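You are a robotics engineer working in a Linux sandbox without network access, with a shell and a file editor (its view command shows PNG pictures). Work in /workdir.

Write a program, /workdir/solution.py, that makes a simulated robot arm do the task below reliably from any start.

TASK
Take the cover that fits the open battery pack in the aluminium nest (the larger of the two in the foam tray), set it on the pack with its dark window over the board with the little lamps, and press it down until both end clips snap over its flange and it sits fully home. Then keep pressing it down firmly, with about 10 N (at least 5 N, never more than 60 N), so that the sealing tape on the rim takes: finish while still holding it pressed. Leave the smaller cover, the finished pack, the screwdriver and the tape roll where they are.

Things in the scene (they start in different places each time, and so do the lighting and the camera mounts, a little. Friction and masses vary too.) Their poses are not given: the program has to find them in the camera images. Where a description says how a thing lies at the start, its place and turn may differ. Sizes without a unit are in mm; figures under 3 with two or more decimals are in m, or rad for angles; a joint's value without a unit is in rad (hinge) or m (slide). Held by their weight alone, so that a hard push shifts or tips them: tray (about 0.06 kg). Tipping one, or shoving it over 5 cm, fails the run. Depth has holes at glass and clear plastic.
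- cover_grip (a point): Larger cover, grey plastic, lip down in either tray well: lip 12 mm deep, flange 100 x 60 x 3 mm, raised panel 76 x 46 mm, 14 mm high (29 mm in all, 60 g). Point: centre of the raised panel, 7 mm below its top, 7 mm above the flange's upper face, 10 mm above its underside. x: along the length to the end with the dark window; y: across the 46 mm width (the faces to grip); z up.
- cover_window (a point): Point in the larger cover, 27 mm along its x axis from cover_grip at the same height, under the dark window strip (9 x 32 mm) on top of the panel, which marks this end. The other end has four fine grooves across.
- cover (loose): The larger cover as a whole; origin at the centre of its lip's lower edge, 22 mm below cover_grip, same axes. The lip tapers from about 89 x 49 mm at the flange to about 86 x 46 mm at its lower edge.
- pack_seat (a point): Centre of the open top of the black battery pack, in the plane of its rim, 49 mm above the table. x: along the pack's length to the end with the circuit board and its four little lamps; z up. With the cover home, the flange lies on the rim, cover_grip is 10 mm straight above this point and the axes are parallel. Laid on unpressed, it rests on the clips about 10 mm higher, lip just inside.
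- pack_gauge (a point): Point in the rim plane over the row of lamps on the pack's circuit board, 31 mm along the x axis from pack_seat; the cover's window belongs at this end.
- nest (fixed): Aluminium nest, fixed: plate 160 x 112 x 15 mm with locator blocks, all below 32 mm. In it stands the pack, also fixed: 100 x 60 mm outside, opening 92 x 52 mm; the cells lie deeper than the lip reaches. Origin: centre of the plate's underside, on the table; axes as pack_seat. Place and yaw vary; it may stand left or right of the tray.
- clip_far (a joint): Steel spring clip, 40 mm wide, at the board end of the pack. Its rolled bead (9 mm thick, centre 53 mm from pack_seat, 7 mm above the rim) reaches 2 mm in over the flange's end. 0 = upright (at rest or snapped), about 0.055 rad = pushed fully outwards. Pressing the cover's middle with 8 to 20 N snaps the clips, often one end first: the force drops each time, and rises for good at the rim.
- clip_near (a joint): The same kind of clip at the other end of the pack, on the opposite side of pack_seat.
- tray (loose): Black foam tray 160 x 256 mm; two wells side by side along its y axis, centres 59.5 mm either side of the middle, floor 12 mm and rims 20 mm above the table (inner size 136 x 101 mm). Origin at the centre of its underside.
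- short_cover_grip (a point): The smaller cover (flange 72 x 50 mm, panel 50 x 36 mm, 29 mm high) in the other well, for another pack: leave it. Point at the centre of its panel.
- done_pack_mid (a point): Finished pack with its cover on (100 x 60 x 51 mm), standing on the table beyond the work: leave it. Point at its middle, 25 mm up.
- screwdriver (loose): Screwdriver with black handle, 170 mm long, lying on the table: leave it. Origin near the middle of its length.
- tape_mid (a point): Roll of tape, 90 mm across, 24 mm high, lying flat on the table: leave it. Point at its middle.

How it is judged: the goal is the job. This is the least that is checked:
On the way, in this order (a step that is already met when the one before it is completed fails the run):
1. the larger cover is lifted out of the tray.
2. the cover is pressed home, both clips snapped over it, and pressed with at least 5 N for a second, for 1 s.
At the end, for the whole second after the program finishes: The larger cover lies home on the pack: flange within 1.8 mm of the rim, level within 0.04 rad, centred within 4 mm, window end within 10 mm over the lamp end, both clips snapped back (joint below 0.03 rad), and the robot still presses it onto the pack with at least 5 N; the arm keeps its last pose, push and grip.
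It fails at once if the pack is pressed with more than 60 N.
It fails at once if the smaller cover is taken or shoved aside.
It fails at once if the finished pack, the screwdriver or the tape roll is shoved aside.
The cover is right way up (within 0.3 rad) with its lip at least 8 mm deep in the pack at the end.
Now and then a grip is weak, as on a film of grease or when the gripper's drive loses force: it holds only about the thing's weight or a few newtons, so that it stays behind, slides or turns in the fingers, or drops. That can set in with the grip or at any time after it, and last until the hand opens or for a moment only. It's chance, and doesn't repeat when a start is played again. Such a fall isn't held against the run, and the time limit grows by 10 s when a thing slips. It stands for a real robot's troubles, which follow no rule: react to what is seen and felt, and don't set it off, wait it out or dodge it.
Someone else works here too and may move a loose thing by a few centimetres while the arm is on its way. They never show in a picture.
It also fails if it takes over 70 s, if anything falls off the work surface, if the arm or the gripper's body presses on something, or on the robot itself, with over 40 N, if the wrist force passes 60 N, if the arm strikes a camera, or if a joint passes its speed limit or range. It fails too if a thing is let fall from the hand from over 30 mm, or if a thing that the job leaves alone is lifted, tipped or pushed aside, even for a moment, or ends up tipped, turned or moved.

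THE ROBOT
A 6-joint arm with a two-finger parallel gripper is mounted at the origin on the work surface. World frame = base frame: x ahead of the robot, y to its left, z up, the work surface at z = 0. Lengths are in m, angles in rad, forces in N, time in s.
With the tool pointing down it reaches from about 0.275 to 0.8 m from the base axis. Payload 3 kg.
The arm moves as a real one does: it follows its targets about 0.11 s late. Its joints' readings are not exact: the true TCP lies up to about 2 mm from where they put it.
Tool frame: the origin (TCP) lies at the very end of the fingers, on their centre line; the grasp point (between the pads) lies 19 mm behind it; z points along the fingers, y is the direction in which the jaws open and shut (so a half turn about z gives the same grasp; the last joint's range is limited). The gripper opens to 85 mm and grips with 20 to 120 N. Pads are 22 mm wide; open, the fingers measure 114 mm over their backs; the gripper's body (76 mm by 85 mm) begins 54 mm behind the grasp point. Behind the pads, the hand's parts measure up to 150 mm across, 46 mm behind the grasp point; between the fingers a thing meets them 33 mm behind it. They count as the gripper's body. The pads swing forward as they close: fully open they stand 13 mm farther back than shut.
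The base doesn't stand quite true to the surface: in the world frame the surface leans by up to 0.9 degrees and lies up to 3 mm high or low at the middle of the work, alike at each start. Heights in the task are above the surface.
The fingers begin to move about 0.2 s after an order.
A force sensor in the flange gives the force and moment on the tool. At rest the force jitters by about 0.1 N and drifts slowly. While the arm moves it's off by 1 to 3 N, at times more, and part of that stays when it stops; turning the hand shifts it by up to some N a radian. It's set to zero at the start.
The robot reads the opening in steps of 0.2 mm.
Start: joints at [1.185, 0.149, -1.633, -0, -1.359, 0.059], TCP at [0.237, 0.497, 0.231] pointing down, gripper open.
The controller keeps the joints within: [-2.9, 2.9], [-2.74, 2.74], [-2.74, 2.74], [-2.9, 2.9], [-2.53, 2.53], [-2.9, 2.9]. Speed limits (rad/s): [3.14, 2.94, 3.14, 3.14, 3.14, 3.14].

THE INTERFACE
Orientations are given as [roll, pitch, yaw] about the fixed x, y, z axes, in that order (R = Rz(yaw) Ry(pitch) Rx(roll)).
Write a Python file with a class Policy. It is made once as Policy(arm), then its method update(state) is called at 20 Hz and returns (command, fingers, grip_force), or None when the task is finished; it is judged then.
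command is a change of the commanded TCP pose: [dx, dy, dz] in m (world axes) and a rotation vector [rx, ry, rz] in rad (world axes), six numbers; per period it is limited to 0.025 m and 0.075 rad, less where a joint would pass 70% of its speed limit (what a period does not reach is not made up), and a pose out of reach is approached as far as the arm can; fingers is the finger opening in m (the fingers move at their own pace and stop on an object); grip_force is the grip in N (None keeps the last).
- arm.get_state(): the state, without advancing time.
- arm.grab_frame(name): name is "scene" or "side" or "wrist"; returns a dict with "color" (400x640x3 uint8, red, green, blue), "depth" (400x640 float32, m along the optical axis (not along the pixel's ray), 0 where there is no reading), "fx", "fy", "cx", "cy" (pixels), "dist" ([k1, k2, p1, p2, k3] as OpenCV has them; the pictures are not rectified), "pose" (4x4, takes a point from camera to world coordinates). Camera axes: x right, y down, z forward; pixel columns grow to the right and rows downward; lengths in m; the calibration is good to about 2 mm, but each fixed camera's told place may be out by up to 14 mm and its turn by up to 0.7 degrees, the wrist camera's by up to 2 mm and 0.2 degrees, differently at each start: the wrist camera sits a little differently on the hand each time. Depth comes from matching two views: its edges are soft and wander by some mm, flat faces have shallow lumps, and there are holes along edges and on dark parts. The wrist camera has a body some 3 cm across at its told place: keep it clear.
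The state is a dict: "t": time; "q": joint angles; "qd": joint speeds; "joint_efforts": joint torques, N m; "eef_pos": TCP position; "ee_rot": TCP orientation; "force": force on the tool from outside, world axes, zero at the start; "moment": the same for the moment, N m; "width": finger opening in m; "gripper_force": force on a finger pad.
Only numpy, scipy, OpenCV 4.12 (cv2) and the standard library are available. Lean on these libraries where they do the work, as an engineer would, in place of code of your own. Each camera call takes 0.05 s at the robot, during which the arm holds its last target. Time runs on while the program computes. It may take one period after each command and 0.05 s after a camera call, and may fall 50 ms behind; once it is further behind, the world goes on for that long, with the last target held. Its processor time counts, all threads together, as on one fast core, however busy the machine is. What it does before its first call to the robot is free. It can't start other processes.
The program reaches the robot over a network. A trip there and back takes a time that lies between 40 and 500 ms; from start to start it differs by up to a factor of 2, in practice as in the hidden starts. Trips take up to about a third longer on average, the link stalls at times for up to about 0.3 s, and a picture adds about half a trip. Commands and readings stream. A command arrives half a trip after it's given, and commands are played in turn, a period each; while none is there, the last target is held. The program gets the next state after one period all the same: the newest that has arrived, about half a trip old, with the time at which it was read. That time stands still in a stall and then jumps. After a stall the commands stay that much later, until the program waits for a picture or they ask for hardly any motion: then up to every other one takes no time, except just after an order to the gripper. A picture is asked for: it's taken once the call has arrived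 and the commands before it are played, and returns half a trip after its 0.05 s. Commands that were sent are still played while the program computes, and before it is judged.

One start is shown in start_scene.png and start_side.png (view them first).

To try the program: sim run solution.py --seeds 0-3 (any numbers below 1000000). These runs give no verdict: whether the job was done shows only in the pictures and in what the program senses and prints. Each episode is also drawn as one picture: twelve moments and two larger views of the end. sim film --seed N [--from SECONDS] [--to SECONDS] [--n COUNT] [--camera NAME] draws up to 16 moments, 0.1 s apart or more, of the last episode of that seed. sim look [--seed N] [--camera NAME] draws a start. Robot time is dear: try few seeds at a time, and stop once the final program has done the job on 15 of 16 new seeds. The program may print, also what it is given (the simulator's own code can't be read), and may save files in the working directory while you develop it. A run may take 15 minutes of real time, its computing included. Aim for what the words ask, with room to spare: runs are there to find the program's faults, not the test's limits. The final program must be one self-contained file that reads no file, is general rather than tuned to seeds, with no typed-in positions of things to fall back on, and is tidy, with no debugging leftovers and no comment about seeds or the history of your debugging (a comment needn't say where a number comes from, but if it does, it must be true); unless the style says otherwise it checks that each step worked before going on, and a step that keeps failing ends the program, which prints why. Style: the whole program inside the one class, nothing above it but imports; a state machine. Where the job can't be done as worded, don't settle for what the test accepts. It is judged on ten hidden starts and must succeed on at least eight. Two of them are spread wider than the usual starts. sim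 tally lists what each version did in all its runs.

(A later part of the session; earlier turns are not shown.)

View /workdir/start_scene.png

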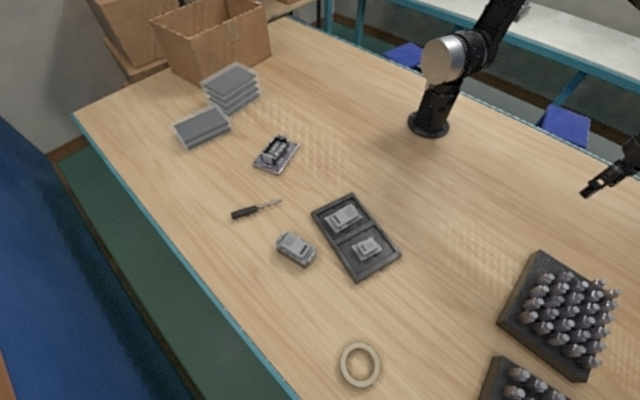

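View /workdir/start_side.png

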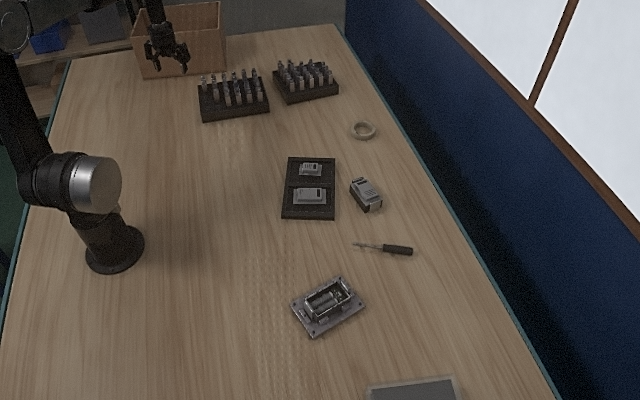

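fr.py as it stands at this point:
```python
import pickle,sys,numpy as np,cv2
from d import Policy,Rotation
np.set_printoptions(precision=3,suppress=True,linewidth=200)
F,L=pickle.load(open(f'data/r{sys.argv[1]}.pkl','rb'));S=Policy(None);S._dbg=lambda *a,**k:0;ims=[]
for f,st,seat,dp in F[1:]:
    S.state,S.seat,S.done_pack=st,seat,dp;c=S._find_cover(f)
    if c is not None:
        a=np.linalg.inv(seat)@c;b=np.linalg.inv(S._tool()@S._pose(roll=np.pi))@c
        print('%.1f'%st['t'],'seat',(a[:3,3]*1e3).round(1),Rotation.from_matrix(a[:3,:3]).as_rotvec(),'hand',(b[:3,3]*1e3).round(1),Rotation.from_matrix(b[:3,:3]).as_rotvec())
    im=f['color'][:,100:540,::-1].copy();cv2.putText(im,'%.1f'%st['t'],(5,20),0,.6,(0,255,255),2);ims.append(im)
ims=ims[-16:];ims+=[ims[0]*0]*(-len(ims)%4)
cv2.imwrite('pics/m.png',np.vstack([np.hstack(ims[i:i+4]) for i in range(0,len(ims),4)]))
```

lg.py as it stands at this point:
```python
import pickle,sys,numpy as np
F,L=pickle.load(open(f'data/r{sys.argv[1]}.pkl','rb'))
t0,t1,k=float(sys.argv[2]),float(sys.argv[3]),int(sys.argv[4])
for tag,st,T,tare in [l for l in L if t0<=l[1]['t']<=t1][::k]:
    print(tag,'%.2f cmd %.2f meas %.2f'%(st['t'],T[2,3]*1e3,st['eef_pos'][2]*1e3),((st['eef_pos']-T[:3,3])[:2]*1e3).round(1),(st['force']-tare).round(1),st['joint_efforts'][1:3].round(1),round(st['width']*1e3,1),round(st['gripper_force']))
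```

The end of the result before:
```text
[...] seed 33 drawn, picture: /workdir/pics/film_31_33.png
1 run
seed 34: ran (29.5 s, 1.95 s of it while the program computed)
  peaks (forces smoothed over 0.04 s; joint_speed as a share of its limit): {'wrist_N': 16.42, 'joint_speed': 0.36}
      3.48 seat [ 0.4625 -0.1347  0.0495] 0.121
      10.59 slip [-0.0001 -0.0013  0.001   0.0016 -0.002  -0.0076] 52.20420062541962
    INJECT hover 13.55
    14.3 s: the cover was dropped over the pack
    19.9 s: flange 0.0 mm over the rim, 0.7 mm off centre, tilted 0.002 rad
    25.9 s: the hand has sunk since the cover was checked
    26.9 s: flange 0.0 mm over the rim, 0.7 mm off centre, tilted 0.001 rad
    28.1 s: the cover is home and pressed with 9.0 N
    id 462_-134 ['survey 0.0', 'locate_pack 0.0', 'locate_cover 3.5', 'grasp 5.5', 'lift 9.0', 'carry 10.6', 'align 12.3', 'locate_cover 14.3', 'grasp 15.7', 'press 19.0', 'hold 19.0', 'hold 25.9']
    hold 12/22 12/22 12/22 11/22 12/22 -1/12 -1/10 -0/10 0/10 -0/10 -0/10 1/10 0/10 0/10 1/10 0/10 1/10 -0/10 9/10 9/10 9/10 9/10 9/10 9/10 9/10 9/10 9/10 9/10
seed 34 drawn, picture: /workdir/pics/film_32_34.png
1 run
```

```bash
cd /workdir; python3 fr.py 573_235; cp pics/m.png pics/a.png; python3 fr.py 604_291; cp pics/m.png pics/b.png; python3 fr.py 590_224; cp pics/m.png pics/c.png;  python3 fr.py 462_-134; python3 lg.py 590_224 19 32.3 6; python3 lg.py 462_-134 17.5 26 6
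```

View /workdir/pics/a.png

View /workdir/pics/b.png

View /workdir/pics/c.png

```text
5.1 seat [ 180.9 -285.1   -8. ] [ 0.002 -0.004  0.37 ] hand [ 18.   13.8 -79.7] [ 0.    -0.002 -0.133]
6.5 seat [ 180.9 -285.3   -7.6] [ 0.    -0.003  0.373] hand [-0.1  0.  -7.8] [-0.     0.002  0.003]
10.1 seat [ 181.7 -285.9   52.8] [-0.001 -0.004  0.376] hand [ 0.2 -0.9 14.6] [0.    0.001 0.002]
14.1 seat [ 180.8 -285.1   -7.9] [ 0.002 -0.003  0.368] hand [ 14.4  -0.3 -79.7] [ 0.001 -0.002 -0.005]
15.6 seat [ 180.9 -285.2   -7.6] [ 0.001 -0.003  0.373] hand [ 0.2  1.6 -8.1] [0.    0.002 0.006]
19.1 seat [ 181.1 -285.5   52.2] [-0.001 -0.003  0.373] hand [-0.1 -0.8 14.2] [-0.002  0.002 -0.   ]
5.2 seat [  84.7 -483.5   -6.9] [ 0.002 -0.003  0.398] hand [ 31.3   2.5 -78.6] [ 0.002 -0.002  0.121]
6.6 seat [  84.6 -483.6   -7. ] [ 0.001 -0.002  0.397] hand [ 0.2 -0.5 -7.2] [-0.001 -0.    -0.   ]
10.2 seat [  84.2 -481.5   51.8] [ 0.001 -0.003  0.392] hand [-0.4  0.8 14. ] [-0.001  0.001 -0.007]
13.6 seat [-1.   5.2 25.4] [-0.5   -0.236 -0.034] hand [ -1.7   6.  -13.3] [-0.502 -0.232 -0.04 ]
14.6 seat [-1.2  5.4 25.1] [-0.501 -0.242 -0.04 ] hand [ 13.4   4.7 -46.9] [-0.502 -0.24  -0.04 ]
17.0 seat [-1.5  5.6 24.6] [-0.509 -0.24  -0.035] hand [-0.8  0.6 -9.4] [-0.008  0.002  0.007]
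20.2 seat [-1.4  5.8 51.5] [-0.512 -0.244 -0.034] hand [-0.2  0.8 14.1] [-0.002 -0.004 -0.   ]
22.5 seat [ 0.4  0.3 53.1] [-0.    -0.002 -0.006] hand [-0.   0.9 14.2] [-0.003 -0.004 -0.006]
23.7 seat [-0.1  0.2 28.1] [ 0.003 -0.01   0.005] hand [-0.1  0.8  9.6] [-0.    -0.013 -0.001]
28.4 seat [ 0.3  0.3 16.9] [0.001 0.    0.004] hand [-0.   0.7  9.7] [-0.003 -0.003 -0.002]
5.5 seat [ -13.7 -527.4   -7.6] [ 0.002 -0.004 -0.032] hand [ 33.3   5.9 -79.2] [ 0.002 -0.003 -0.103]
7.2 seat [ -13.7 -527.7   -8.1] [ 0.001 -0.003 -0.034] hand [-0.  -0.6 -8.4] [-0.002  0.001 -0.002]
10.9 seat [ -13.5 -526.3   51.7] [-0.001 -0.002 -0.037] hand [-0.1  0.7 13.9] [-0.002  0.002 -0.003]
14.5 seat [-1.2 -0.  22.6] [-0.001  0.126 -0.002] hand [ -1.5   0.3 -16.2] [-0.003  0.13  -0.005]
16.8 seat [-1.4  0.  22.9] [ 0.     0.126 -0.007] hand [ 13.4  -0.6 -48.7] [ 0.001  0.128 -0.007]
18.2 seat [-0.9  0.1 22.3] [-0.002  0.127 -0.008] hand [ 0.9  0.6 -7.5] [-0.001 -0.001 -0.001]
28.9 seat [-0.8  1.3 22.2] [ 0.001  0.131 -0.01 ] hand [-0.4  0.5 14.3] [-0.     0.134 -0.002]
29.6 seat [-0.7  1.4 22.2] [ 0.001  0.131 -0.017] hand [-0.3  0.6 14.3] [-0.001  0.134 -0.009]
30.3 seat [-0.7  1.3 22.2] [-0.     0.131 -0.013] hand [-0.3  0.5 14.3] [-0.002  0.134 -0.005]
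33.0 seat [-1.6  1.6 23. ] [ 0.002  0.127 -0.003] hand [ 25.6   1.8 -43.5] [ 0.003  0.127 -0.003]
34.0 seat [-1.6  1.8 23. ] [-0.     0.126 -0.006] hand [ 18.2   2.3 -42.6] [ 0.002  0.124 -0.006]
34.7 seat [-1.5  1.6 23. ] [ 0.     0.127 -0.002] hand [ 17.9   2.2 -42.7] [ 0.002  0.125 -0.002]
35.4 seat [-1.6  1.6 23. ] [ 0.001  0.127 -0.005] hand [ 17.9   2.2 -42.6] [ 0.002  0.125 -0.005]
36.4 seat [-1.5  1.7 23.1] [-0.     0.126 -0.004] hand [  9.3   1.9 -47.7] [ 0.     0.126 -0.004]
37.4 seat [-1.4  1.8 23.1] [ 0.     0.126 -0.004] hand [  1.9   1.6 -47.6] [-0.     0.125 -0.003]
5.5 seat [129.1 267.3  -8.1] [-0.004  0.001 -0.037] hand [ 18.4   5.9 -79.3] [-0.005  0.001  0.085]
7.0 seat [129.1 267.   -8.1] [-0.002  0.001 -0.034] hand [ 0.1 -0.5 -7.5] [ 0.002 -0.     0.004]
10.6 seat [129.1 268.7  51.7] [ 0.     0.002 -0.026] hand [-0.1  1.3 14. ] [0.002 0.002 0.008]
13.0 seat [ 0.3 -0.1 53.1] [-0.    -0.002  0.003] hand [ 0.   1.3 14. ] [0.002 0.002 0.011]
14.3 seat [ 2.2 -0.  21.5] [ 0.001  0.092 -0.002] hand [2.3 1.5 3.1] [0.002 0.096 0.01 ]
15.7 seat [ 0.4 -1.1 17. ] [-0.002 -0.001  0.002] hand [ 14.4  -1.2 -55.1] [-0.002  0.002  0.003]
17.0 seat [ 0.4 -1.1 17. ] [-0.001  0.    -0.002] hand [-0.4 -0.2 -8.7] [ 0.001  0.002 -0.004]
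19.9 seat [ 0.5  0.6 17. ] [-0.001  0.001 -0.003] hand [-0.3  1.5 14.3] [ 0.001  0.002 -0.003]
26.9 seat [ 0.5  0.5 17. ] [-0.001  0.    -0.002] hand [-0.2  1.4 17.6] [-0.002  0.002  0.002]
grasp 19.00 cmd 65.23 meas 77.21 [ 1.7 -1.6] [ 0.   0.1 -0.6] [-63.6   6. ] 61.9 0
grasp 19.30 cmd 59.91 meas 65.60 [0.2 0.1] [-0.9 -0.1 -0.6] [-58.3   8.1] 61.9 0
grasp 19.58 cmd 59.91 meas 60.75 [-0.   0.4] [-0.4  0.7 -1.2] [-56.7   8.7] 61.9 0
grasp 19.90 cmd 59.91 meas 60.70 [0.3 0.4] [ 0.5  0.  -0.4] [-56.5   6.7] 61.9 0
grasp 20.20 cmd 59.91 meas 60.78 [0.4 0.4] [0.2 0.1 4.6] [-55.8   5.4] 45.4 24
press 20.50 cmd 58.40 meas 60.78 [0.4 0.4] [0.2 0.  4.5] [-53.    4.9] 45.4 24
press 20.80 cmd 58.25 meas 60.77 [0.4 0.5] [-1.6 -0.7  5.6] [-46.9   3.6] 45.4 24
press 21.08 cmd 58.04 meas 60.70 [0.5 0.5] [-3.  -0.8 11.3] [-46.1   4.2] 45.4 24
press 21.40 cmd 57.89 meas 60.69 [0.5 0.5] [-2.7 -0.8 11.1] [-44.8   3.9] 45.4 24
press 21.70 cmd 57.74 meas 60.69 [0.5 0.5] [-3.  -0.6 11.3] [-44.    3.8] 45.4 24
press 22.00 cmd 57.59 meas 60.69 [0.5 0.5] [-2.8 -0.9 11.5] [-43.1   3.6] 45.4 24
press 22.29 cmd 57.44 meas 60.70 [0.5 0.5] [-2.9 -0.8 11.1] [-42.3   3.4] 45.4 24
press 22.59 cmd 57.29 meas 60.68 [0.5 0.5] [-4.4 -1.7 11.8] [-41.4   3.2] 45.4 24
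press 22.90 cmd 57.14 meas 60.68 [0.5 0.5] [-4.5 -1.8 11.9] [-40.5   3.1] 45.4 24
press 23.19 cmd 56.99 meas 60.68 [0.5 0.5] [-5.  -1.8 11.7] [-39.7   2.9] 45.4 24
press 23.49 cmd 56.84 meas 60.68 [0.5 0.5] [-4.5 -1.8 11.8] [-38.8   2.7] 45.4 24
press 23.80 cmd 56.69 meas 60.68 [0.5 0.5] [-4.6 -1.9 11.6] [-37.9   2.5] 45.4 24
press 24.10 cmd 56.54 meas 60.66 [0.5 0.5] [-5.7 -2.3 14.4] [-37.    3.6] 45.4 25
press 24.39 cmd 56.39 meas 60.60 [0.5 0.5] [-6.  -2.  18.8] [-36.2   3. ] 45.4 25
press 24.70 cmd 56.24 meas 60.61 [0.5 0.5] [-6.  -2.  18.5] [-35.3   2.9] 45.4 25
press 25.00 cmd 56.09 meas 60.61 [0.5 0.5] [-6.1 -2.1 18.5] [-34.5   2.7] 45.4 25
press 25.30 cmd 55.94 meas 60.61 [0.6 0.5] [-6.  -2.1 18.7] [-33.6   2.5] 45.4 25
press 25.60 cmd 55.79 meas 60.61 [0.5 0.5] [-5.9 -1.9 18.5] [-32.7   2.3] 45.4 25
press 25.90 cmd 55.64 meas 60.60 [0.6 0.5] [-7.7 -2.8 19.1] [-31.8   2.2] 45.4 25
press 26.20 cmd 55.49 meas 60.60 [0.6 0.5] [-7.8 -2.9 19.3] [-30.9   2. ] 45.4 25
press 26.50 cmd 55.34 meas 60.60 [0.6 0.5] [-7.7 -2.8 19.4] [-30.1   1.8] 45.4 25
press 26.80 cmd 55.19 meas 60.60 [0.6 0.5] [-7.8 -2.7 19.1] [-29.2   1.7] 45.4 25
press 27.10 cmd 55.04 meas 60.60 [0.6 0.5] [-7.8 -2.6 19.2] [-28.4   1.5] 45.4 25
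press 27.40 cmd 54.89 meas 60.57 [0.6 0.5] [-8.6 -2.7 22.1] [-27.5   2.6] 45.4 25
press 27.69 cmd 54.74 meas 60.53 [0.6 0.5] [-9.5 -3.2 25.4] [-26.6   1.9] 45.4 26
hold 27.99 cmd 54.66 meas 60.53 [0.6 0.5] [-9.  -2.8 25.2] [-25.8   1.7] 45.4 26
hold 28.30 cmd 54.66 meas 60.53 [0.6 0.5] [-9.6 -3.1 25.3] [-25.5   1.7] 45.4 26
hold 28.60 cmd 54.66 meas 60.53 [0.6 0.5] [-9.3 -3.  25.8] [-25.5   1.7] 45.4 26
hold 29.15 cmd 54.66 meas 60.53 [0.6 0.5] [-9.3 -2.8 25.2] [-25.5   1.7] 45.4 26
hold 29.68 cmd 54.66 meas 60.53 [0.6 0.5] [-9.4 -2.7 25.4] [-25.5   1.6] 45.4 26
hold 29.98 cmd 54.66 meas 60.53 [0.6 0.5] [-9.5 -2.8 25.5] [-25.5   1.7] 45.4 26
press 30.65 cmd 59.03 meas 60.53 [-0. -0.] [-9.4 -2.8 25.3] [-24.    1.4] 45.4 26
press 30.95 cmd 57.53 meas 60.45 [ 0. -0.] [-14.   -4.2  34.4] [-13.5   1. ] 45.4 27
press 31.25 cmd 57.53 meas 60.42 [0.1 0. ] [-16.4  -5.   36.2] [-8.  -0.6] 45.4 27
press 31.55 cmd 72.53 meas 55.54 [0.9 0.5] [-0.2 -1.1 -0.4] [-11.6   7.3] 61.9 0
locate_pack 31.85 cmd 95.49 meas 60.04 [-3.3 -2.8] [ 0.5 -0.8 -0.5] [-72.6  35.7] 61.9 0
locate_pack 32.15 cmd 123.28 meas 91.94 [19.6 -4.2] [ 0.3 -0.8 -1.6] [-83.9  15.4] 61.9 0
grasp 17.56 cmd 64.00 meas 73.65 [0.7 0.2] [-0.9 -0.2  0.5] [2.  6.4] 61.9 0
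grasp 17.86 cmd 53.99 meas 66.74 [0.4 0.2] [-1.   0.5  0.5] [2.8 6. ] 61.9 0
grasp 18.16 cmd 51.57 meas 55.84 [0.1 0.3] [-0.   0.1 -0.1] [-1.   6.3] 61.9 0
grasp 18.46 cmd 51.57 meas 52.16 [0.2 0.2] [0. 0. 0.] [-1.6  6.2] 61.9 0
grasp 18.76 cmd 51.57 meas 52.16 [0.2 0.2] [ 0.  -0.2  0.3] [-2.4  6.1] 61.9 0
hold 19.06 cmd 51.57 meas 52.27 [0.4 0.2] [-0.6  1.  11.7] [-2.7  6.1] 45.4 22
hold 19.36 cmd 51.57 meas 52.27 [0.4 0.2] [-1.   1.5 11.6] [-2.7  6.1] 45.4 22
hold 19.66 cmd 51.57 meas 52.27 [0.4 0.2] [-0.8  1.  11.3] [-2.7  6.1] 45.4 22
hold 20.32 cmd 51.57 meas 52.27 [0.4 0.2] [-0.9  1.3 11.6] [-2.7  6.1] 45.4 22
hold 20.62 cmd 51.57 meas 52.26 [0.4 0.2] [-0.7  1.1 11.4] [-2.7  6.1] 45.4 22
hold 20.93 cmd 51.39 meas 52.15 [0.3 0.2] [-0.7  0.2 -1.1] [-2.5  6. ] 45.8 11
hold 21.23 cmd 51.12 meas 52.08 [0.3 0.7] [-0.4  0.2 -0.7] [-0.2  5.6] 45.8 10
hold 21.53 cmd 50.85 meas 52.08 [0.6 0.6] [-0.8  0.7 -0.7] [4.6 4.7] 45.8 10
hold 21.83 cmd 50.58 meas 51.35 [0.5 0.6] [0.1 0.8 0.1] [-0.4  3.4] 45.8 10
hold 22.13 cmd 50.31 meas 50.81 [-0.3  0.5] [ 0.1  1.  -0.1] [0.9 5.9] 45.8 10
hold 22.43 cmd 50.04 meas 50.80 [-0.1  0. ] [ 0.1  0.6 -0.5] [4.5 7.6] 45.8 10
hold 22.73 cmd 49.77 meas 50.04 [-0.4  0.4] [0.6 0.3 0.6] [-0.6  8.8] 45.8 10
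hold 23.03 cmd 49.50 meas 50.02 [-0.   0.4] [-0.4  0.5  0.2] [-0.3  9.7] 45.8 10
hold 23.32 cmd 49.23 meas 50.02 [-0.   0.4] [-0.5  0.5  0.1] [ 2.3 10.2] 45.8 10
hold 23.63 cmd 48.96 meas 49.49 [0.2 0.3] [0.1 1.2 0.9] [-1.1 10.4] 45.8 10
hold 23.93 cmd 48.69 meas 49.31 [0.1 0.3] [1.  0.8 0.6] [-0.7 10.1] 45.8 10
hold 24.23 cmd 48.42 meas 49.31 [0.1 0.3] [0.5 0.8 0.8] [1.1 9.4] 45.8 10
hold 24.53 cmd 48.15 meas 49.28 [0.4 0.3] [-0.1  1.3  0.6] [2.9 8.4] 45.8 10
hold 24.82 cmd 48.15 meas 48.94 [0.3 0.3] [-0.8  2.3  8.8] [2.8 7.9] 45.9 10
hold 25.13 cmd 48.15 meas 48.94 [0.3 0.3] [-0.8  2.2  8.9] [2.8 7.9] 45.9 10
hold 25.43 cmd 48.15 meas 48.94 [0.3 0.3] [-0.8  2.3  8.8] [2.8 7.9] 45.9 10
hold 25.73 cmd 48.15 meas 48.94 [0.3 0.3] [-0.8  2.3  9.1] [2.8 7.9] 45.9 10
```

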